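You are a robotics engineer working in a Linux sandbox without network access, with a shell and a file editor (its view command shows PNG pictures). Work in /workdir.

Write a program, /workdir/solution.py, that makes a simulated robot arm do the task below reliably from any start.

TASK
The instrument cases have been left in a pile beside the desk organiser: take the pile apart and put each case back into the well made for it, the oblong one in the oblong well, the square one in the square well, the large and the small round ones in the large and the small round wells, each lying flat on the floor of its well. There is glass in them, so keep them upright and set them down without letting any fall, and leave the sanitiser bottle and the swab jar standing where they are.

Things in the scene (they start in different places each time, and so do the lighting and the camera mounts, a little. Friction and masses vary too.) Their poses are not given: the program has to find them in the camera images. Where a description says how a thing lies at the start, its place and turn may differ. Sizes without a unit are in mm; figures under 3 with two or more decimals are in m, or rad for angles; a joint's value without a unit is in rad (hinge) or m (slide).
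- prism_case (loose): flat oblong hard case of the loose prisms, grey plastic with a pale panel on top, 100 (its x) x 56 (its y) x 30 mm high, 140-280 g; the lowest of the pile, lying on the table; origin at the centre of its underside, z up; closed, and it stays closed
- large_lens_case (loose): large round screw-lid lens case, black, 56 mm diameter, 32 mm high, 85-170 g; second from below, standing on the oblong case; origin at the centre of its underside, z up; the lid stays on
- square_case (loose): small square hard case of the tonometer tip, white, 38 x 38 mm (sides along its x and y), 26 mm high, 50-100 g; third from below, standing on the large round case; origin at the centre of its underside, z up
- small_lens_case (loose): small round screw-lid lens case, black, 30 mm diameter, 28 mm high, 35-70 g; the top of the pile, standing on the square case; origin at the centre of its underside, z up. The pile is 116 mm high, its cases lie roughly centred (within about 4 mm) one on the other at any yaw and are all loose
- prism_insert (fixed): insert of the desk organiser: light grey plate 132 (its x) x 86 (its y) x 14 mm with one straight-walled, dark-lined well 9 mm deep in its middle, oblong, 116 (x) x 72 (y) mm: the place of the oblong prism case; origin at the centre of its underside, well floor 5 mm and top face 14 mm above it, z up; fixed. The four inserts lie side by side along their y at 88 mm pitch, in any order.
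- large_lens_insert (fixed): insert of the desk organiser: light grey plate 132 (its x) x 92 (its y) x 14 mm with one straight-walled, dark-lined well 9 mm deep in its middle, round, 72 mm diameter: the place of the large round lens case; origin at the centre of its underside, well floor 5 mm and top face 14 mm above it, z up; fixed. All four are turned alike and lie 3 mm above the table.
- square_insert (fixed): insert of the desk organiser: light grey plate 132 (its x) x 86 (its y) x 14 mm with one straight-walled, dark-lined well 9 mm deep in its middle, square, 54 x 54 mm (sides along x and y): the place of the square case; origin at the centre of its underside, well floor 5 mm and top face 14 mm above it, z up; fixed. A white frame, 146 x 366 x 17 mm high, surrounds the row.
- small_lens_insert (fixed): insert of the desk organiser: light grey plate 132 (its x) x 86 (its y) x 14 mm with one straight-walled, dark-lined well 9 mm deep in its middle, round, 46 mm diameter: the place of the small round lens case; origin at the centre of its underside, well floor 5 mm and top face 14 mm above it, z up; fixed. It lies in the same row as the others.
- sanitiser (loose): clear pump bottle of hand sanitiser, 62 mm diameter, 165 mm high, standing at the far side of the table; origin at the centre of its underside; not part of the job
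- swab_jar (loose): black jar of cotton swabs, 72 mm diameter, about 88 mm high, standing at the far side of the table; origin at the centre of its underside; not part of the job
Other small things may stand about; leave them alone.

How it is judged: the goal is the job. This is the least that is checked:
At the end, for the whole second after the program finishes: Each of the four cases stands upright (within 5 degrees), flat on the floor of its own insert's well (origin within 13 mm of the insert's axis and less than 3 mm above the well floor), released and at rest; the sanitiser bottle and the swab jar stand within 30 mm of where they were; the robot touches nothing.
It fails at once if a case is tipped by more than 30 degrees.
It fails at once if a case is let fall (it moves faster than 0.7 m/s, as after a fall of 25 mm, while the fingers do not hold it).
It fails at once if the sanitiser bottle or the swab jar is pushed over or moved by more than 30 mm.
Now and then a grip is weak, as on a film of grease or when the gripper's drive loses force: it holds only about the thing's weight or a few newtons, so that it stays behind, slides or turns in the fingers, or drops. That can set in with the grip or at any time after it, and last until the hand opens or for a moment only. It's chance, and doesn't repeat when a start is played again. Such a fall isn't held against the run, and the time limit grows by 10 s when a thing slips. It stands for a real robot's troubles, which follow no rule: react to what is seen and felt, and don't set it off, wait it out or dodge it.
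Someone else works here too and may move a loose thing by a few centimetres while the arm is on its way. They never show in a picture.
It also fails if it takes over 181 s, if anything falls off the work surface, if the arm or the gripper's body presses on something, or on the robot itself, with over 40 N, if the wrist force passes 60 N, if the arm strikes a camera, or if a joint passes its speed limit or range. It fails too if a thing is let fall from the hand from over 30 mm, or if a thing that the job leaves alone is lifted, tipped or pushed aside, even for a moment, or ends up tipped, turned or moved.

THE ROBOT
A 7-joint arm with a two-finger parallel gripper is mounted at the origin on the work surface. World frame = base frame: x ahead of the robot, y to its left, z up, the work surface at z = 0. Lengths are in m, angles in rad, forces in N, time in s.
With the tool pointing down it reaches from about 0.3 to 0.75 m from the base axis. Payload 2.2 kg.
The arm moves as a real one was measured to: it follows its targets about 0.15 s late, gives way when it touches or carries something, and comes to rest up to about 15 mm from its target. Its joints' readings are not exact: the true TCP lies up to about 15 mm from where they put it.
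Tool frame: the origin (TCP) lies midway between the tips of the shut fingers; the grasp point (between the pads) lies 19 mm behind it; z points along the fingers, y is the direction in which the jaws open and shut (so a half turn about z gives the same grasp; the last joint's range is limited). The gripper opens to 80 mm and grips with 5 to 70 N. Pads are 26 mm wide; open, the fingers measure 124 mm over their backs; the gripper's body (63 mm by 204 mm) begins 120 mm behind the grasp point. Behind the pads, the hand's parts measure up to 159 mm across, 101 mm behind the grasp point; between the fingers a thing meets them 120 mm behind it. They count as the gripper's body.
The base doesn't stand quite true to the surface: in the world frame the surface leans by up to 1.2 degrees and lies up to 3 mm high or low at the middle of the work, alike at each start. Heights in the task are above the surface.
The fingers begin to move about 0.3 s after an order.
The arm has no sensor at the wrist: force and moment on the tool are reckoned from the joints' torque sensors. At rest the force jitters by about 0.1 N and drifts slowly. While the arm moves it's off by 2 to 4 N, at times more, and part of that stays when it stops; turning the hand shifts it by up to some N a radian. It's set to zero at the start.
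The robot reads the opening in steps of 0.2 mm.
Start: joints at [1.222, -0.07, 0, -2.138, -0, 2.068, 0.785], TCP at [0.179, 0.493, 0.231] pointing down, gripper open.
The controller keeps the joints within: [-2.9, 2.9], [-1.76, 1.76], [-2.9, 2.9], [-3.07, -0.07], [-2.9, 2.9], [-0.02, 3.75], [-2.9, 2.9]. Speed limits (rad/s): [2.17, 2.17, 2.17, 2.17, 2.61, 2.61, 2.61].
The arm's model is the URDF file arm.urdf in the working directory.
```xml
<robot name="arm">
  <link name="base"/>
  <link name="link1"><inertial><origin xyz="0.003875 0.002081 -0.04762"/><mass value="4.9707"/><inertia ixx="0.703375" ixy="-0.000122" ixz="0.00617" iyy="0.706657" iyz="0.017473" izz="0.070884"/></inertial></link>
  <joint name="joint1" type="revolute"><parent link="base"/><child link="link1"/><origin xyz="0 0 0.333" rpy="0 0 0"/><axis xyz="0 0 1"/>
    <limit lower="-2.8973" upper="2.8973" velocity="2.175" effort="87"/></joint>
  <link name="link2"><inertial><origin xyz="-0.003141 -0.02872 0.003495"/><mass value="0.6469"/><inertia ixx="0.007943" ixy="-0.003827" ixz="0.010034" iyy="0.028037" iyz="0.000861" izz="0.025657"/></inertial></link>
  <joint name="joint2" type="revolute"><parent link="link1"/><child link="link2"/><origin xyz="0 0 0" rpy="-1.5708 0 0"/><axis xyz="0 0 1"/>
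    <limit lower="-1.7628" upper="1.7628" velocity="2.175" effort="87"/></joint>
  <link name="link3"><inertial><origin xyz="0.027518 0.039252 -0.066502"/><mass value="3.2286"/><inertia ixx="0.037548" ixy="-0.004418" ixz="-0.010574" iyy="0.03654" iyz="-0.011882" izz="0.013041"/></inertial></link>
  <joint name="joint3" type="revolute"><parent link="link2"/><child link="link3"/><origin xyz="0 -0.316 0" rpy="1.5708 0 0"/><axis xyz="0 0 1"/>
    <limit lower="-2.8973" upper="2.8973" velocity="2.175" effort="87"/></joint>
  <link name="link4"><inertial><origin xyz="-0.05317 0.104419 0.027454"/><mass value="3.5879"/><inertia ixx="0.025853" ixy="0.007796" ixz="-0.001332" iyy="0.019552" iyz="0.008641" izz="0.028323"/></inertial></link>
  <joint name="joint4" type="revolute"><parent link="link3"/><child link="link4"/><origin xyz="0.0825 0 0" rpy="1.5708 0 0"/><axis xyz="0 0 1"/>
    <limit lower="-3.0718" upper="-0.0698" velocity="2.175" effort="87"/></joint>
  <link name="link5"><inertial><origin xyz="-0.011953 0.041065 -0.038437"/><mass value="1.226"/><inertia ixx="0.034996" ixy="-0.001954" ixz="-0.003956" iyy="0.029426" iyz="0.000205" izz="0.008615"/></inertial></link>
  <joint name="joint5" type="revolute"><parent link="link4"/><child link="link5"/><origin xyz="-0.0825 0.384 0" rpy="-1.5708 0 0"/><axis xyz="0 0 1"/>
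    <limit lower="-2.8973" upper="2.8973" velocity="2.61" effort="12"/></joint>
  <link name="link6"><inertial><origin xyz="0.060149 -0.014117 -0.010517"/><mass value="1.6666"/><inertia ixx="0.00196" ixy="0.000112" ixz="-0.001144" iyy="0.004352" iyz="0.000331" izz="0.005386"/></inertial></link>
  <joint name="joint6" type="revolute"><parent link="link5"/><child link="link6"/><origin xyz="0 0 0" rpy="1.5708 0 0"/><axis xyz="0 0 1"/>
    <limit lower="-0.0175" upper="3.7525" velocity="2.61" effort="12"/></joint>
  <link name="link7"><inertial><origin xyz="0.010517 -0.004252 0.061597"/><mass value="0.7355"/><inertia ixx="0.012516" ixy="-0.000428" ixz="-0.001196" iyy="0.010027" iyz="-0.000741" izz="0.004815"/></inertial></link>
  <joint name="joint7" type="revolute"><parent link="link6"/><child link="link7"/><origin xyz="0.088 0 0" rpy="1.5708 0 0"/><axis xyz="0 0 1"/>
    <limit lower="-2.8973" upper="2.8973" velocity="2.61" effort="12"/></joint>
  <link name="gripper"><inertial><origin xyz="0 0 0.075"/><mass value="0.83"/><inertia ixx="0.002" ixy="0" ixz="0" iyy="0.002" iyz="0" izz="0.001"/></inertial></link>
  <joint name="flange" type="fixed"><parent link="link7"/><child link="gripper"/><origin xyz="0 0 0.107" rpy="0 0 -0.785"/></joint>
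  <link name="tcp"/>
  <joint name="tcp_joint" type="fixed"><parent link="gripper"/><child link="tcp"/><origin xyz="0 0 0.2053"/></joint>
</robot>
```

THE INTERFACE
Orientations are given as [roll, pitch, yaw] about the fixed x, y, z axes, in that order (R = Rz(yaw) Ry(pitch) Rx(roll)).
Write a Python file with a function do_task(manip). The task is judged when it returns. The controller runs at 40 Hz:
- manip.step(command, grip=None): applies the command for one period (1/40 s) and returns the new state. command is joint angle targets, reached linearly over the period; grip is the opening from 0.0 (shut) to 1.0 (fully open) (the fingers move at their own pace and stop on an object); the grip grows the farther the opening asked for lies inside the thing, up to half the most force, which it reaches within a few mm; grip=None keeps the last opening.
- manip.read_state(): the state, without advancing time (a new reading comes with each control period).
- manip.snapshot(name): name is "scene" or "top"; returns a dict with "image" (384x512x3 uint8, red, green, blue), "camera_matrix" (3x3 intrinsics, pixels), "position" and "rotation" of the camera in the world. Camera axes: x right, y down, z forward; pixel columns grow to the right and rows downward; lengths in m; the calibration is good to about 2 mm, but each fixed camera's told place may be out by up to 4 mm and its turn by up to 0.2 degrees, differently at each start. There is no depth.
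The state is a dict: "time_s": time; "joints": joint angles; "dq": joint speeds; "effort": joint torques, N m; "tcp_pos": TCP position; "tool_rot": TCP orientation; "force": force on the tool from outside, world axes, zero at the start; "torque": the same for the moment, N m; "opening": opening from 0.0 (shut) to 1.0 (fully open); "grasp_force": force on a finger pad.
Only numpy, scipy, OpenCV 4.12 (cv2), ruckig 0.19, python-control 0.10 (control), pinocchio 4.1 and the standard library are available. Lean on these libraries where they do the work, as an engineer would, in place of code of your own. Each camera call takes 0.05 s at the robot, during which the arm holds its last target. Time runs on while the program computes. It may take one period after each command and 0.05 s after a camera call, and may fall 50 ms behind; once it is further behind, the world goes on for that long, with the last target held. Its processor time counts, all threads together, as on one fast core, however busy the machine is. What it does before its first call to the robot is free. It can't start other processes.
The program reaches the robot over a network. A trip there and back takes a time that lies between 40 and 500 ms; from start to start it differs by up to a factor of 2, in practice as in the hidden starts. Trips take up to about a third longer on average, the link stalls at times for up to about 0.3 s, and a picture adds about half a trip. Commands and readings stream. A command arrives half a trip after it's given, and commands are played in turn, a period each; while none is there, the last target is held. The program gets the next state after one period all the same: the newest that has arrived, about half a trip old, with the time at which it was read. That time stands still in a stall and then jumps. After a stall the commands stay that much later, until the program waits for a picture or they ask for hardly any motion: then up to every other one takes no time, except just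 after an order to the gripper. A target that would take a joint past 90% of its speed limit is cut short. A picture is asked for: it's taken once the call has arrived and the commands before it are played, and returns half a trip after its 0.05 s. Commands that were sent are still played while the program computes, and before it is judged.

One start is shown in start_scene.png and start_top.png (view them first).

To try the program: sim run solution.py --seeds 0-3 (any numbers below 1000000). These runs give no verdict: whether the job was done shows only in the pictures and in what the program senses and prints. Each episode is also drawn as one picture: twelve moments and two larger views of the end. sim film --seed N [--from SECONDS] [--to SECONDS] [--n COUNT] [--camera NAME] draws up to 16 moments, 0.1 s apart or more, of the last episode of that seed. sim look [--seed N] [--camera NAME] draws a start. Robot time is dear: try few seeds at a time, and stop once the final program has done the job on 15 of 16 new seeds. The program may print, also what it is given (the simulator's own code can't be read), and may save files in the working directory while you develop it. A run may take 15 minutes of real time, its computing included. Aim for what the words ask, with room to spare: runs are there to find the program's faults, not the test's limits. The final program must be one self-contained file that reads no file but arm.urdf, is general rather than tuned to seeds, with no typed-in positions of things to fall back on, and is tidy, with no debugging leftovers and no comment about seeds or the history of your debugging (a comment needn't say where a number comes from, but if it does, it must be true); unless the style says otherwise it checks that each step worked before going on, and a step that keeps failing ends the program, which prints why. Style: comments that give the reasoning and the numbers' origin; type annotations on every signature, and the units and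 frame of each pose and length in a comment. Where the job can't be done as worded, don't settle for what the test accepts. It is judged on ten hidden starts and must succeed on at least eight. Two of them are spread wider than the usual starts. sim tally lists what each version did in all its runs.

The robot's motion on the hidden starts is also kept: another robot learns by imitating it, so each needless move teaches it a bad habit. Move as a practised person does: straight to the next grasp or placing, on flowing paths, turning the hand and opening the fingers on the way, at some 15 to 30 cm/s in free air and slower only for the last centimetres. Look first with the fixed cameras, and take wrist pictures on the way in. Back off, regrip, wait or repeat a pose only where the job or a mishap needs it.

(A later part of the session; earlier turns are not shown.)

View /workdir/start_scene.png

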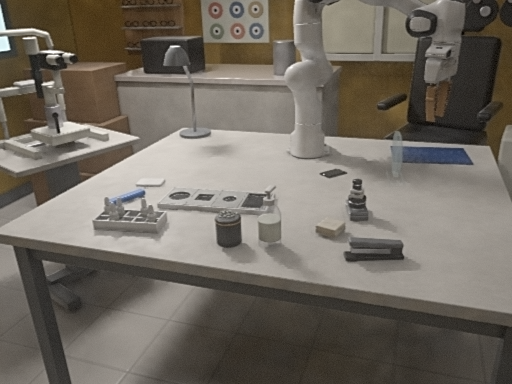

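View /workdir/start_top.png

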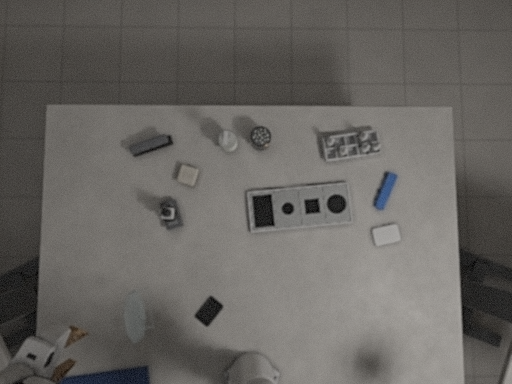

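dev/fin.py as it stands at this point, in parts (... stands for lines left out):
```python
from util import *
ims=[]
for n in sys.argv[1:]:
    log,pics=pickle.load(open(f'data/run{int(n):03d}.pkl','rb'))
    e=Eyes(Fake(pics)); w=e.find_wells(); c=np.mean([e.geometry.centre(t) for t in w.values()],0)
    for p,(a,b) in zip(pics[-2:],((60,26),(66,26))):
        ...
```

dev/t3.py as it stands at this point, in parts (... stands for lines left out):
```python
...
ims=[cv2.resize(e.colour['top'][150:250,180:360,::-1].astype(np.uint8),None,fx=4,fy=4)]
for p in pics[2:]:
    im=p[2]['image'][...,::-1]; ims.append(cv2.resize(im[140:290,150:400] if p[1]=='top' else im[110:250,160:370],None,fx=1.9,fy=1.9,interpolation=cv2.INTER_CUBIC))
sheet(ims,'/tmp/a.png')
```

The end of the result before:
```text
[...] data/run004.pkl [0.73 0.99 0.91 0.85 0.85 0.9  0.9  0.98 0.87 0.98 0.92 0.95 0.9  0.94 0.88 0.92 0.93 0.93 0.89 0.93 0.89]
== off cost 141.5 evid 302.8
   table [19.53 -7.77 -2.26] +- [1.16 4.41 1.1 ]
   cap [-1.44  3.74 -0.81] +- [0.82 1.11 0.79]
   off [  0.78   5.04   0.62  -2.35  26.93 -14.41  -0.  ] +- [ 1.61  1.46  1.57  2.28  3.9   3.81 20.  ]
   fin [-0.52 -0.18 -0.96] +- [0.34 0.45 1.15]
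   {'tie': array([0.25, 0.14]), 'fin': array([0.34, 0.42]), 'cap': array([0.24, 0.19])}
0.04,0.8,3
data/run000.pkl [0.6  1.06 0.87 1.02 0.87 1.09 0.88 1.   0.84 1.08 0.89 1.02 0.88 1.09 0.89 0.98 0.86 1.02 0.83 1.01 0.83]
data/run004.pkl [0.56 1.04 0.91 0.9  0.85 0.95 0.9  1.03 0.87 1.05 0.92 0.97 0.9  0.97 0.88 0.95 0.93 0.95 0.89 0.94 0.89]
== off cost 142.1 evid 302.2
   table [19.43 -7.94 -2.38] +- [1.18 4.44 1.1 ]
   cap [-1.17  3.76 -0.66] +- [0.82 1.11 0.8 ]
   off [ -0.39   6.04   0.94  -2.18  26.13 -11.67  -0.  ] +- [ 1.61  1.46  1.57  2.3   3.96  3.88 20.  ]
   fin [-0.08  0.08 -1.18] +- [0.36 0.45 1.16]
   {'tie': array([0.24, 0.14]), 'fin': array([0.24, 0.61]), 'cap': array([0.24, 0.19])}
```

```bash
cd /workdir; FF=0.01,1.0,1.5 OMP_NUM_THREADS=1 python dev/collect.py >/dev/null; sed -i 's/,fin=.002//' dev/ba1.py; OMP_NUM_THREADS=1 python dev/ba1.py; python - <<'E'
s=open('solution.py').read()
def rep(a,b,n=1):
    global s
    assert s.count(a)>=1,a
    s=s.replace(a,b)
rep("\nimport os\nKL,BL,NZ=eval(os.environ.get('FF','0,1.3,1.5'))\n","")
rep("(np.array([1.0, -1.5, 0.5]) - KL)","mix"); rep("camera, BL)","camera, 1.0)"); rep("orange.shape, NZ","orange.shape, 1.5")
rep('''        # With the light's tint taken out (the table fills most of the picture's middle), this
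        # mix of colours is about zero for greys and for the ochre wall, and high for orange.
''','''        # With the light's tint taken out (the table fills most of the picture's middle), this
        # mix of colours is low for greys and for the ochre wall, and high for dark orange.
        mix = np.array([0.99, -1.51, 0.49])
''')
rep("@ (mix * tint.mean() / tint)","@ (mix * tint.mean() / tint)")
rep('''    # Standard deviations, roughly half the bounds that the task gives.
    SPREAD = np.r_[np.full(7, 0.005), np.tile(np.repeat([0.0025, 0.002], 3), 2),
                   0.012, 0.012, 0.002]
''','''    # The joint offsets and the table's lean belong to this robot cell: their usual values
    # were fitted to sightings of the hand, the wells and the pile from many starts.
    USUAL = np.r_[0.0002, 0.0040, 0.0010, -0.0035, 0.0230, -0.0120, 0.0,
                  np.zeros(12), 0.0195, -0.0085, -0.003]
    # Standard deviations; the cameras' are about 0.6 of the bounds that the task gives.
    SPREAD = np.r_[np.full(7, 0.0015), np.tile(np.repeat([0.0025, 0.002], 3), 2), 0.003, 0.004, 0.001]
''')
rep("Geometry(told, np.zeros(len(self.SPREAD)))","Geometry(told, self.USUAL)")
rep('''        self.covariance = self.covariance - gain @ spread @ gain.T
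        return True
''','''        self.covariance = self.covariance - gain @ spread @ gain.T
        return True

    def doubt_joints(self) -> None:
        """Allow for joint offsets as large as the task does: 0.01 rad gives some 10 mm."""
        self.covariance[:7, :7] += np.eye(7) * 0.01 ** 2
''')
rep("CAP_CENTRE = np.array([0.0882, 0.0704, 0.0])","CAP_CENTRE = np.array([0.0875, 0.0735, 0.0])")
rep('''        return self.calibration.update(lambda geometry: geometry.camera(name).project(point(geometry)),
                                       view.camera.project(point(self.geometry)) + shift,
                                       spread + np.eye(2) * 0.3 ** 2)
''','''        sighting = (lambda geometry: geometry.camera(name).project(point(geometry)),
                    view.camera.project(point(self.geometry)) + shift,
                    spread + np.eye(2) * 0.3 ** 2)  # the models themselves are good to 0.3 pixels
        if self.calibration.update(*sighting):
            return True
        self.calibration.doubt_joints()  # plainly seen, but not where this robot usually has it
        return self.calibration.update(*sighting)
''')
# drawing: sunk cases
rep('''    solids = [Solid(ring(kind.height), ring(0.0), kind.shade)]
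''','''    # Of a case in a well, the side camera sees only about 3 mm below the mouth.
    sunk = FLOOR_Z / 2 < top[2] - kind.height < PLATE_Z - 0.003
    solids = [Solid(ring(top[2] - PLATE_Z + 0.003 if sunk else kind.height), ring(0.0), kind.shade)]
''')
rep('''        rounds: int = 6) -> tuple[Array, Array]:''','''        rounds: int, focus: Optional[Sequence[Solid]] = None) -> tuple[Array, Array]:''')
rep('''`prior` is the information matrix about `start`.
''','''`prior` is the information matrix about `start`. The pixels used
    are those round `focus`, or else round the whole model.
''')
rep("Patch(replace(view, camera=camera), build(start[:-2]))","Patch(replace(view, camera=camera), focus or build(start[:-2]))")
a=s.index('def likeness'); b=s.index('def grid')
s=s[:a]+'''def model_edges(view: View, solids: Sequence[Solid], box: Box) -> Array:
    """The edges that some solids would give in a part of the view."""
    values = np.r_[1.0, np.repeat([solid.shade for solid in solids], REGIONS)]
    return edges(develop(draw(solids, view.camera, box), values, view.blur) ** (1 / GAMMA), 0.05)


def seen_edges(view: View, box: Box) -> Array:
    """The edges in a part of the view; there are none beyond the picture."""
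    return cv2.warpAffine(view.edges, np.array([[1.0, 0.0, -box[0]], [0.0, 1.0, -box[1]]]), box[2:],
                          flags=cv2.INTER_NEAREST)


def likeness(view: View, solids: Sequence[Solid], shifts: Array) -> Array:
    """How well the model's edges agree with the picture's (1 is full) at each of `shifts` pixels.

    Edges are compared, not brightness, because a hard shadow is as dark as a case.
    """
    reach = int(np.abs(shifts).max()) + 2
    model = model_edges(view, solids, bounds(solids, view.camera, 3))
    area = seen_edges(view, bounds(solids, view.camera, 3 + reach))
    scores = cv2.matchTemplate(area, model, cv2.TM_CCORR) / (model ** 2).sum()
    return cv2.remap(scores, (shifts[None] + reach).astype(np.float32), None, cv2.INTER_LINEAR)[0]


def presence(views: Sequence[View], part: Sequence[Solid], without: Sequence[Solid],
             whole: Sequence[Solid]) -> float:
    """1 if the pictures show the `whole` model, 0 if they show it `without` a `part` of it."""
    gained, possible = 0.0, 1e-9
    for view in views:
        box = bounds(part, view.camera, 3)
        bare = model_edges(view, without, box)
        change = model_edges(view, whole, box) - bare
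        gained += ((seen_edges(view, box) - bare) * change).sum()
        possible += (change ** 2).sum()
    return float(gained / possible)


'''+s[b:]
rep('''    """Points (n x 2) filling a disc about the origin, the origin first."""''','''    """Points (n x 2) filling a disc about the origin, the nearest first; in any one unit."""''')
rep('''by each of `moves` (n x 2, m)."""''','''by each of `moves` (n x 3, m)."""''')
rep("places = middle + np.c_[moves, np.zeros(len(moves))]","places = middle + moves")
rep('''def share_visible(''','''def slides(radius: float, step: float = 0.003) -> Array:
    """Level moves (n x 3, m) of up to `radius` m, `step` m (about a pixel) apart, the shortest first."""
    return np.pad(grid(radius, step), ((0, 0), (0, 1)))


def share_visible(''')
rep("moves, views, found = grid(radius, 0.003),","moves, views, found = slides(radius),")
rep("+ np.r_[move, 0.0], case.yaw)","+ move, case.yaw)")
rep('''        # Each case may be 10 mm and 0.3 rad from its guess, but lies centred to 4 mm on the next.
''','''        # Each case may be 10 mm and 0.3 rad from its guess, but lies centred to 4 mm on the next.
        # The side view alone tells little about depth, so then the guess is trusted to 2 mm.
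        from_above = share_visible(views[0], build(start)) > 0.7
''')
rep("np.tile([0.010, 0.010, 0.3], count)","np.tile([doubt, doubt, 0.3], count)")
rep("        stacked = np.kron","        doubt = 0.010 if from_above else 0.002\n        stacked = np.kron")
rep('''        if share_visible(views[0], build(values[:-2])) > 0.9:
''','''        if from_above:
''')
rep('''        return fitted

''','''        self.fitted_in = views[1]
        return fitted

    def follow(self, cases: Sequence[Thing]) -> list[Thing]:
        """Find a stack afresh, within 7 cm of where it was."""
        if cases and share_visible(self.views()[0], self.solids(cases)) > 0.7:
            score, moved = self.locate(cases, 0.07)
            if score > 0.5:
                cases = moved
        return self.refine(cases) if cases else []

    def has_moved(self, cases: Sequence[Thing]) -> bool:
        """Whether the scene picture shows a stack, or its top case, elsewhere than when it was fitted."""
        moves, now = slides(0.07), self.views()[-1]
        near = np.linalg.norm(moves, axis=1) < 0.010
        for solids in (self.solids(cases), self.solids(cases[-1:])):
            before = search([replace(self.fitted_in, camera=now.camera)], solids, moves)
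            after = search([now], solids, moves)
            was = before[near].argmax()
            # Whatever else looked like the case before may do so again; only a change counts.
            print("   moved?", round(after.max() - after[was], 2), round(before.max() - before[was], 2), round(after[was], 2), round(before[was], 2), moves[after.argmax()] * 1000)
            if (after.max() - after[was]) - (before.max() - before[was]) > 0.12:
                return True
        return False

    def find_case(self, kind: Kind, around: Sequence[Array], wells: dict[Kind, Thing],
                  others: Sequence[Thing]) -> Optional[Thing]:
        """A lone upright case, in its well or within 7 cm of the places `around` (m), if there is one.

        Wells and `others` look much like it, so guesses are judged with those drawn in as well.
        """
        views, geometry = self.views(), self.geometry
        mouths = {k: well_solid(k, geometry.centre(well), well.yaw) for k, well in wells.items()}
        scenery, beside = list(mouths.values()), self.solids(others)
        guesses = [(geometry.centre(wells[kind]) + move + [0.0, 0.0, FLOOR_Z + kind.height - PLATE_Z], wells[kind].yaw)
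                   for move in slides(0.007, 0.003)]
        # It may stand on the table, in a well, aslant on a rim, on a plate or on another case.
        levels = [0.0, FLOOR_Z, (FLOOR_Z + PLATE_Z) / 2, PLATE_Z] + [other.top for other in others]
        moves = np.vstack([slides(0.07) + [0.0, 0.0, level] for level in levels])
        ranked = []
        for place in around:
            top = np.r_[place[:2], kind.height]
            for yaw in np.arange(0.0, kind.period, np.pi / 12) if kind.period else [0.0]:
                scores = search(views, case_solids(kind, top, yaw), moves)
                ranked += [(scores[i], top + moves[i], yaw) for i in np.argsort(-scores)[:200]]
        peaks: list[tuple[Array, float]] = []
        for _, top, yaw in sorted(ranked, key=lambda entry: -entry[0]):
            if len(peaks) < 25 and all(np.linalg.norm(top - other) > 0.0065 for other, _ in peaks):
                peaks.append((top, yaw))

        def with_case(top: Array, yaw: float) -> list[Solid]:
            """Everything in painting order; the scene camera looks from large x."""
            own = case_solids(kind, top, yaw)
            neighbour = min(others, key=lambda other: np.linalg.norm(geometry.centre(other) - top), default=None)
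            behind = neighbour and top[2] - kind.height < PLATE_Z + 0.001 and top[0] < geometry.centre(neighbour)[0]
            return scenery + (own + beside if behind else beside + own)

        score, top, yaw = max(((presence(views, case_solids(kind, top, yaw), scenery + beside, with_case(top, yaw)), top, yaw)
                               for top, yaw in guesses + peaks), key=lambda entry: entry[0])
        print("   found", kind.name, round(score, 2), top * 1000)
        if score < 0.4:
            return None
        values, _ = fit(views, lambda v: with_case(np.r_[v[:2], top[2]], v[2]), np.r_[top[:2], yaw, 0.0, 0.0],
                        np.array([HALF_PIXEL, HALF_PIXEL, 2 * HALF_PIXEL / kind.length, 0.6, 0.6]),
                        np.diag(np.array([0.004, 0.004, 0.2, 0.5, 0.5]) ** -2.0), 6, case_solids(kind, top, yaw))
        self.fitted_in = views[1]
        return self.thing(kind, np.r_[values[:2], top[2]], values[2])

''')
rep('''        self.look()

    @property''','''        self.fitted_in: Optional[View] = None  # the scene picture that cases were last fitted to
        self.look()

    @property''')
# arm.play returns the trouble
rep('''             opening: Optional[tuple[int, float]] = None) -> None:
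        """Follow joint''','''             opening: Optional[tuple[int, float]] = None) -> Optional[str]:
        """Follow joint''')
rep("the arm brakes along its path and a Mishap is raised.","the arm brakes along its path and the trouble is returned.")
rep("                raise Mishap(trouble)\n","                return trouble\n        return None\n")
a=s.index('HANG = 0.011')
s=s[:a]+'''HANG = 0.011  # a held case reaches this far below the fingertips, so they stay out of a 9 mm well, m
HOVER = 0.020  # of the fingertips over a case when the last look is taken, m
CARRY_Z = 0.050  # nothing passes lower: a case in its well stands 40 mm high, m
SQUEEZE = 0.012  # the opening asked for lies this far inside a case, enough for the full 35 N, m
PAD_GIVE = 0.003  # at that force the opening reads this much less than the case's width, m
PRESS = 0.005  # a case is aimed this far below the well's floor, which presses with about 10 N, m
TRIES = 4  # per case

KNOCKED, SLIPPED, WEAK = "the hand ran into something", "it slipped out of the fingers", "the grip went slack"


def knock_watch(state: State) -> Optional[str]:
    """Watch for a collision. In free air the force reading wanders by up to about 12 N."""
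    return KNOCKED if np.linalg.norm(state["force"]) > 25.0 else None


class Job:
    """Moves the cases one by one, from the top of the pile down."""

    def __init__(self, manip: Any) -> None:
        began = manip.read_state()["time_s"]
        self.eyes = Eyes(manip)
        # A picture takes a trip and a half and 0.05 s, and two were taken.
        self.arm = Arm(manip, ((manip.read_state()["time_s"] - began) / 2 - 0.05) / 1.5)
        self.wells = self.eyes.find_wells()
        self.pile = self.eyes.find_pile(list(self.wells.values()))  # still stacked, bottom first
        self.seated: dict[Kind, Thing] = {}
        self.hand_seen = False  # whether the hand has been sighted over the work
        self.last_held: Optional[Array] = None  # TCP when the case in work was last felt there, m

    # ---- small helpers

    def centre(self, thing: Thing) -> Array:
        """Centre of a thing's top face, m."""
        return self.eyes.geometry.centre(thing)

    def pose(self) -> Array:
        """The pose that the hand was last sent to."""
        return self.eyes.geometry.pose(self.arm.plan)

    def move(self, poses: Array, watch: Optional[Watch] = None,
             opening: Optional[tuple[int, float]] = None) -> Optional[str]:
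        """Move the hand through poses, one per period; see Arm.play."""
        return self.arm.play(self.eyes.geometry.joints(poses, self.arm.plan), watch, opening)

    def shift(self, goal: Array, speed: float) -> Array:
        """Poses of a short, mostly upright move to `goal`; the sideways part is done first."""
        start = self.pose()
        rise = raised(goal[2] - start[2])
        path = overlay(start[None], 0, stroke(np.linalg.norm((goal - start)[:2]), FAST), goal - start - rise)
        return overlay(path, 0, stroke(rise[2], speed), rise)

    def others(self, kind: Kind) -> list[Thing]:
        """The cases in the wells and in the pile, but for one."""
        return [case for case in [*self.seated.values(), *self.pile] if case.kind is not kind]

    def hills(self, clearance: float) -> list[Array]:
        """The point `clearance` m above the pile, if there still is one."""
        return [self.centre(case) + [0.0, 0.0, clearance] for case in self.pile[-1:]]

    def footprint(self, case: Thing) -> Array:
        """A case's outline on the table (n x 2, m)."""
        return (outline(case.kind) @ turn(case.yaw).T + self.centre(case))[:, :2]

    def is_seated(self, case: Thing) -> bool:
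        """Whether a case is seen down in its well, with 1 mm or more to spare all round."""
        well = self.wells[case.kind]
        mouth = well_solid(case.kind, self.centre(well), well.yaw).upper[:, :2].astype(np.float32)
        spare = min(cv2.pointPolygonTest(mouth, tuple(point), True) for point in self.footprint(case))
        print("   spare", round(spare * 1000, 1), (self.centre(case) - self.centre(well)) * 1000, round(wrap(case.yaw - well.yaw, np.pi / 2), 3))
        return spare > 0.001 and case.top - case.kind.height < PLATE_Z

    # ---- choosing a grasp

    def finger_room(self, case: Thing, yaw: float, opening: float) -> float:
        """Least distance (m) from the fingers, round a case at `yaw` rad, to a neighbour; at most 6 mm."""
        well, room = self.wells[case.kind], 0.006
        frame = np.array([[1, 1], [-1, 1], [-1, -1], [1, -1]]) * [0.073, 0.183] @ turn(well.yaw)[:2, :2].T
        frame += np.mean([self.centre(each)[:2] for each in self.wells.values()], axis=0)
        tips = case.top - case.kind.height + HANG
        for shape, top in [(frame, PLATE_Z)] + [(self.footprint(o), o.top) for o in self.others(case.kind)]:
            if top > tips:
                thickness = 0.003 + 0.4 * (top - tips)  # of the wedge at the neighbour's height
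                points = np.array([[x, side * (opening / 2 + y)] for x in (-0.013, 0.0, 0.013)
                                   for y in (0.0, thickness) for side in (-1, 1)])
                for point in points @ turn(yaw)[:2, :2].T + self.centre(case)[:2]:
                    room = min(room, -cv2.pointPolygonTest(shape.astype(np.float32), tuple(point), True))
        return room

    def choose_grasp(self, case: Thing) -> tuple[float, float, float]:
        """The hand's yaws (rad) at a case and at its well, and its opening (m) on the way in.

        Room for the fingers comes first. Then come little turning and yaws near zero, which
        show both fingers to the scene camera and keep the hand's long body off the far side.
        """
        kind, well, now = case.kind, self.wells[case.kind], self.pose()[5]
        if kind.period:
            takes = wrap(case.yaw, kind.period) + np.arange(-2, 3) * kind.period
            leaves = wrap(well.yaw, kind.period) + np.arange(-1, 2) * kind.period
        else:
            leaves = np.array([wrap(well.yaw, np.pi)])
            takes = leaves + np.arange(-6, 7) * np.pi / 12

        def reachable(yaws: Array, thing: Thing) -> Array:
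            """The yaws (rad) at which joint 7 stays 0.2 rad inside its range."""
            x, y, _ = self.centre(thing)
            return yaws[np.abs(np.arctan2(y, x) - yaws + np.pi / 4) < 2.7]

        options = []
        for take in reachable(takes, case):
            for play, dislike in ((0.030, 0.0), (0.014, 1.0)):  # opening to spare, m
                opening = min(kind.width + play, MAX_OPENING)
                cost = dislike - 1000 * self.finger_room(case, take, opening) + abs(take) + 0.3 * abs(take - now)
                options += [(cost + abs(leave - take) + abs(leave), take, leave, opening)
                            for leave in reachable(leaves, well)]
        return min(options)[1:]

    def grasp_pose(self, case: Thing, yaw: float) -> Array:
        """The pose in which a case is taken with the hand at `yaw` rad."""
        return np.r_[self.centre(case) - [0.0, 0.0, case.kind.height - HANG], 0.0, 0.0, yaw]

    # ---- the steps

    def approach(self, case: Thing, yaw: float, opening: float) -> None:
        """Bring the hand, at `yaw` rad and `opening` m, over a case, and see that it is still there."""
        hover = self.grasp_pose(case, yaw)
        hover[2] = HOVER + max(each.top for each in [case] + self.others(case.kind)
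                               if np.linalg.norm(self.centre(each)[:2] - hover[:2]) < 0.125)
        path = arc(self.pose(), hover, CARRY_Z, self.hills(0.010) + [hover[:3] - [0.0, 0.0, HOVER / 2]])
        # The fingers open further only once they are above the cases in the wells.
        if self.move(path, knock_watch, (int(np.argmax(path[:, 2] > 0.040)), opening)):
            raise Mishap(KNOCKED)
        self.eyes.look(["scene"] if self.hand_seen else ["top", "scene"])
        fingers_seen = self.eyes.sight_fingers()
        self.hand_seen = self.hand_seen or self.eyes.sight_wrist() or fingers_seen
        if not self.hand_seen:
            raise Mishap("the cameras do not show the hand")
        if self.eyes.has_moved(self.pile if self.pile and case is self.pile[-1] else [case]):
            raise Mishap("it has been moved")

    def grip(self, case: Thing, yaw: float) -> None:
        """Go down round a case with the hand at `yaw` rad, and close the fingers on it."""
        arm, goal = self.arm, self.grasp_pose(case, yaw)
        path = self.shift(goal, 0.08)
        # The fingers start 0.3 s after the order, so it is given 0.2 s before the hand is there.
        if self.move(path, knock_watch, (len(path) - 8, case.kind.width - SQUEEZE)):
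            raise Mishap(KNOCKED)
        firm = arm.hold(lambda: arm.state["grasp_force"] > 25.0, arm.trip + 1.0)
        short = self.eyes.geometry.pose(arm.joints)[2] - goal[2]
        print("  grip", firm, round(arm.gap * 1000, 1), round(short * 1000, 1))
        if not firm or abs(arm.gap + PAD_GIVE - case.kind.width) > 0.004 or short > 0.004:
            raise Mishap("the grasp did not take")

    def carry(self, case: Thing, yaw: float) -> float:
        """Take the held case to its well and down, with the hand at `yaw` rad.

        Returns how far (m) above the expected height the hand was stopped.
        """
        arm, geometry, start = self.arm, self.eyes.geometry, self.pose()
        # The jaws centre the case between them; across the pads it stays as it was taken.
        across, _, hang = geometry.link(arm.joints).actInv(self.centre(case) - [0.0, 0.0, case.kind.height])
        goal = np.r_[self.centre(self.wells[case.kind])[:2] - across * turn(yaw)[:2, 0], FLOOR_Z + hang, 0.0, 0.0, yaw]
        above = PLATE_Z - FLOOR_Z + 0.008  # the slow part begins 8 mm over the well's mouth, m
        # Rise by a case's height before going across, lest one that stays behind be dragged along.
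        hills = self.hills(HANG + 0.010) + [start[:3] + [0.0, 0.0, case.kind.height - HANG + 0.003]]
        path = arc(start, goal + raised(above), CARRY_Z + HANG, hills)
        path = overlay(path, len(path) - 7, stroke(above + PRESS, SLOW), raised(-above - PRESS))

        def watch(state: State) -> Optional[str]:
            if state["opening"] * MAX_OPENING < case.kind.width - SQUEEZE + 0.003:
                return SLIPPED
            self.last_held = np.array(state["tcp_pos"])
            # A slack grip is given up while the case can still go straight back; after
            # that, the well is the nearest safe place for it.
            if state["grasp_force"] < 12.0 and np.linalg.norm((self.pose() - start)[:2]) < 0.004:
                return WEAK
            return knock_watch(state)

        arm.load = case.kind.mass
        trouble = self.move(path, watch)
        arm.settle()
        trouble = SLIPPED if watch(arm.state) == SLIPPED else trouble
        miss = geometry.pose(arm.joints) - goal
        print("  down", trouble, miss * 1000, round(arm.gap * 1000, 1), round(arm.state["grasp_force"]), round(arm.state["time_s"], 1))
        # Pressing hard over the well only means that the case hangs low and is already down.
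        if trouble is None or (trouble == KNOCKED and np.linalg.norm(miss[:2]) < 0.004):
            return miss[2]
        if trouble != SLIPPED:  # put it back where it stood
            self.move(arc(self.pose(), start + raised(0.010), start[2], hills if trouble == KNOCKED else []))
            self.move(self.shift(start, SLOW))
        raise Mishap(trouble)

    def release(self, kind: Kind, touchdown: float) -> None:
        """Let go of a case that stopped the hand `touchdown` m high; meanwhile look at the pile."""
        arm, opening = self.arm, kind.width + 0.011  # a little only: there are neighbours
        arm.load, arm.opening = 0.0, opening
        # While the fingers get going, take the pressure off, and keep the tips out of the well.
        rest = self.eyes.geometry.pose(arm.joints)[2] + max(0.0, -0.0015 - touchdown)
        self.move(self.shift(self.pose() + raised(rest - self.pose()[2]), FAST))
        if self.pile:
            self.eyes.look()
            print("  B", self.eyes.sight_fingers(), self.eyes.sight_wrist(), (self.eyes.geometry.pose(self.arm.joints)[:2] - self.centre(self.wells[kind])[:2]) * 1000)
            self.pile = self.eyes.follow(self.pile)
        if not arm.hold(lambda: arm.gap > opening - 0.004, arm.trip + 1.0):
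            raise Mishap("the fingers did not open")

    def transfer(self, case: Thing) -> None:
        """One try at moving a case into its well."""
        take, leave, opening = self.choose_grasp(case)
        self.approach(case, take, opening)
        self.grip(case, take)
        self.pile = [each for each in self.pile if each.kind is not case.kind]
        touchdown = self.carry(case, leave)
        self.release(case.kind, touchdown)
        # The floor is met within about 1.5 mm of where expected. One end on the rim stops the
        # hand 4 mm high or more; a case that has slid in the fingers may stop it anywhere.
        if not -0.003 < touchdown < 0.002:
            raise Mishap(f"it touched down {touchdown * 1000:+.0f} mm from the floor's height")
        well = self.wells[case.kind]
        self.seated[case.kind] = self.eyes.thing(
            case.kind, np.r_[self.centre(well)[:2], FLOOR_Z + case.kind.height], well.yaw)

    def stand_clear(self, places: Sequence[Array], radius: float) -> None:
        """Make the least move that lets both cameras see `radius` m round `places` (m), and look."""
        geometry, start = self.eyes.geometry, self.pose()
        points = np.vstack([np.r_[place[:2], 0.03] + slides(radius, radius / 2) for place in places])
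        hidden = []
        for move in slides(0.30, 0.05):
            goal = np.r_[start[:2] + move[:2], 0.15, 0.0, 0.0, np.clip(start[5], -0.8, 0.8)]  # over the whole pile
            # Keep within easy reach, and a hand's width short of the things at the far side.
            if not (0.3 < goal[0] < 0.62 and np.hypot(*goal[:2]) < 0.7):
                continue
            joints, count = geometry.joints(np.linspace(start, goal, 5), self.arm.plan)[-1], 0
            for name in ("top", "scene"):
                camera, shape = geometry.camera(name), self.eyes.colour["scene"].shape[:2]
                columns, rows = np.clip(camera.project(points), 0, np.array(shape[::-1]) - 1).astype(int).T
                count += np.count_nonzero(~arm_free(geometry, joints, camera, shape)[rows, columns])
            hidden.append((count, goal))
            if count == 0:
                break
        goal = min(hidden, key=lambda entry: entry[0])[1]
        self.move(arc(start, goal, CARRY_Z + 0.02, self.hills(0.045)))
        self.eyes.look()

    def recover(self, case: Thing) -> Thing:
        """After a mishap: let go, stand clear, and find the case and the rest of the pile again."""
        arm, kind = self.arm, case.kind
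        arm.load = 0.0
        if arm.opening < kind.width:
            arm.opening = kind.width + 0.011
            arm.hold(lambda: arm.gap > kind.width + 0.007, arm.trip + 1.0)
        places = [self.centre(case) if self.last_held is None else self.last_held]
        self.stand_clear(places, 0.06)
        self.pile = self.eyes.follow([each for each in self.pile if each.kind is not kind])
        found = self.eyes.find_case(kind, places, self.wells, self.others(kind))
        if found is None:  # it may have rolled or bounced: try all round
            wider = [places[0] + move for move in slides(0.15, 0.1)]
            self.stand_clear(wider, 0.04)
            found = self.eyes.find_case(kind, wider, self.wells, self.others(kind))
        if found is None:
            raise Failure(f"the {kind.name} is not to be seen standing upright")
        if self.pile and abs(found.top - kind.height - self.pile[-1].top) < 0.001:
            self.pile = self.eyes.refine(self.pile + [found])
            return self.pile[-1]
        return found

    def put_away(self, case: Thing) -> None:
        """Get one case into its well, trying again after mishaps."""
        for _ in range(TRIES):
            self.last_held = None
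            try:
                self.transfer(case)
                return
            except Mishap as mishap:
                print(f"The {case.kind.name}: {mishap}; looking again.")
            case = self.recover(case)
            if self.is_seated(case):
                self.seated[case.kind] = case
                return
        raise Failure(f"the {case.kind.name} is still not in its well after {TRIES} tries")

    def inspect(self) -> Optional[Thing]:
        """Take the hand away and look at the wells; returns a case that is not seated, if any."""
        self.stand_clear([self.centre(well) for well in self.wells.values()], 0.05)
        for kind, well in self.wells.items():
            case = self.eyes.find_case(kind, [self.centre(well)], self.wells, self.others(kind))
            if case is None:
                raise Failure(f"the {kind.name} is not to be seen in or near its well")
            if not self.is_seated(case):
                return case
        return None

    def run(self) -> None:
        """Do the job."""
        while self.pile:
            self.put_away(self.pile[-1])
        for _ in range(TRIES):
            stray = self.inspect()
            if stray is None:
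                return
            print(f"The {stray.kind.name} is not seated; setting it again.")
            self.put_away(stray)
        raise Failure("a case keeps looking out of its well")


def do_task(manip: Any) -> None:
    """Put the four cases into their wells, or stop and say why not."""
    try:
        Job(manip).run()
        print("All four cases are in their wells.")
    except (Failure, Mishap) as reason:
        print(f"Stopped: {reason}.")
'''
rep("        self.seated: dict[Kind, Thing] = {}\n","        self.eyes.sight_fingers()\n        self.seated: dict[Kind, Thing] = {}\n")
open('solution.py','w').write(s)
E
cat > dev/t4.py <<'E'
from util import *
ims=[]
for n in sys.argv[1:]:
    log,pics=pickle.load(open(f'data/run{int(n):03d}.pkl','rb')); print('run',n)
    F=Fake(pics); j=Job.__new__(Job); j.eyes=e=Eyes(F); j.wells=w=e.find_wells(); e.find_pile(list(w.values())); j.pile=[]
    j.seated={k:e.thing(k,np.r_[j.centre(t)[:2],FLOOR_Z+k.height],t.yaw) for k,t in w.items()}
    F.i=len(pics)-2; e.look()
    for k in PILE:
        t0=time.process_time(); c=e.find_case(k,[j.centre(w[k])],w,j.others(k)); ims+=show(LAST[-2:],4)
        if c: print(j.is_seated(c),'%.2f'%(time.process_time()-t0))
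sheet(ims,'/tmp/a.png')
E
OMP_NUM_THREADS=1 python dev/t4.py 0 1 2 3 4 5 | paste - - - | cut -c1-200
```

View /tmp/a.png

```text
== off cost 114.4 evid 274.5
   table [19.66 -8.89 -3.15] +- [1.13 4.34 0.73]
   cap [-1.03  3.03 -0.3 ] +- [0.8  1.   0.78]
   off [  0.2    3.9    1.4   -2.78  25.29 -13.98   0.  ] +- [ 1.58  1.36  1.51  2.25  3.55  3.63 20.  ]
   {'tie': array([0.24, 0.14]), 'fin': array([0.17, 0.37]), 'cap': array([0.23, 0.19])}
run 0	   found oblong case 1.01 [613.2   72.36  38.  ]	   spare 4.2 [-2.9   2.17 21.  ] -0.018
True 0.22	   found large round case 0.66 [602.04 -13.83  40.  ]	   spare -2.5 [ 9.39  4.27 23.  ] -0.029
False 0.15	   found square case 0.9 [633.36 158.53  34.  ]	   spare 5.3 [-0.16  2.53 17.  ] -0.015
True 0.16	   found small round case 0.77 [650.51 244.68  36.  ]	   spare 5.3 [ 1.28  2.24 19.  ] -0.031
True 0.14	run 1	   found oblong case 1.27 [585.56  27.97  38.  ]
   spare 5.9 [-0.17  1.85 21.  ] 0.004	True 0.21	   found large round case 0.9 [ 635.73 -231.95   40.  ]
   spare 6.0 [ 0.61  1.64 23.  ] 0.074	True 0.15	   found square case 0.98 [ 620.   -142.29   34.  ]
   spare 5.4 [ 0.75  2.32 17.  ] -0.022	True 0.16	   found small round case 0.99 [607.28 -55.65  36.  ]
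   spare 3.8 [-0.13  3.98 19.  ] 0.125	True 0.14	run 2
   found oblong case 0.29 [608.09 376.12  30.  ]	   found large round case 0.31 [529.23 101.19  66.  ]	   found square case 0.82 [537.52 202.85  34.  ]
   spare 5.1 [-1.86  1.95 17.  ] -0.04	True 0.17	   found small round case 0.54 [554.8 289.5  36. ]
   spare 5.1 [-2.3   1.47 19.  ] 0.09	True 0.15	run 3
   found oblong case 1.2 [ 523.96 -172.62   38.  ]	   spare 5.3 [ 0.63  0.97 21.  ] -0.036	True 0.22
   found large round case 0.72 [ 532.18 -348.48   40.  ]	   spare 4.3 [ 0.71  3.54 23.  ] 0.021	True 0.16
   found square case 0.89 [521.34 -81.68  34.  ]	   spare 4.9 [ 0.04  2.24 17.  ] -0.047	True 0.16
   found small round case 0.89 [ 523.57 -254.55   36.  ]	   spare 3.7 [ 0.13  4.14 19.  ] 0.32	True 0.14
run 4	   found oblong case 1.05 [565.06 286.89  38.  ]	   spare -1.3 [-7.7   3.79 21.  ] -0.041
False 0.36	   found large round case 0.42 [553.24 200.12  40.  ]	   spare 4.9 [-2.78  0.66 23.  ] 0.17
True 0.27	   found square case 0.69 [532.42 116.33  34.  ]	   spare 0.9 [-5.61  4.56 17.  ] -0.044
False 0.30	   found small round case 0.63 [526.61  26.53  36.  ]	   spare 6.5 [ 0.54  1.23 19.  ] 0.037
True 0.19	run 5	   found oblong case 1.16 [ 520.52 -212.2    38.  ]
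   spare 4.2 [-0.11  3.6  21.  ] 0.004	True 0.21	   found large round case 0.9 [ 507.87 -387.59   40.  ]
   spare 4.4 [-0.6   3.26 23.  ] 0.135	True 0.15	   found square case 0.96 [ 531.34 -124.51   34.  ]
   spare 3.6 [ 0.66  3.74 17.  ] -0.032	True 0.16	   found small round case 1.0 [ 515.69 -299.9    36.  ]
   spare 4.8 [-0.38  3.14 19.  ] -0.002	True 0.15
```

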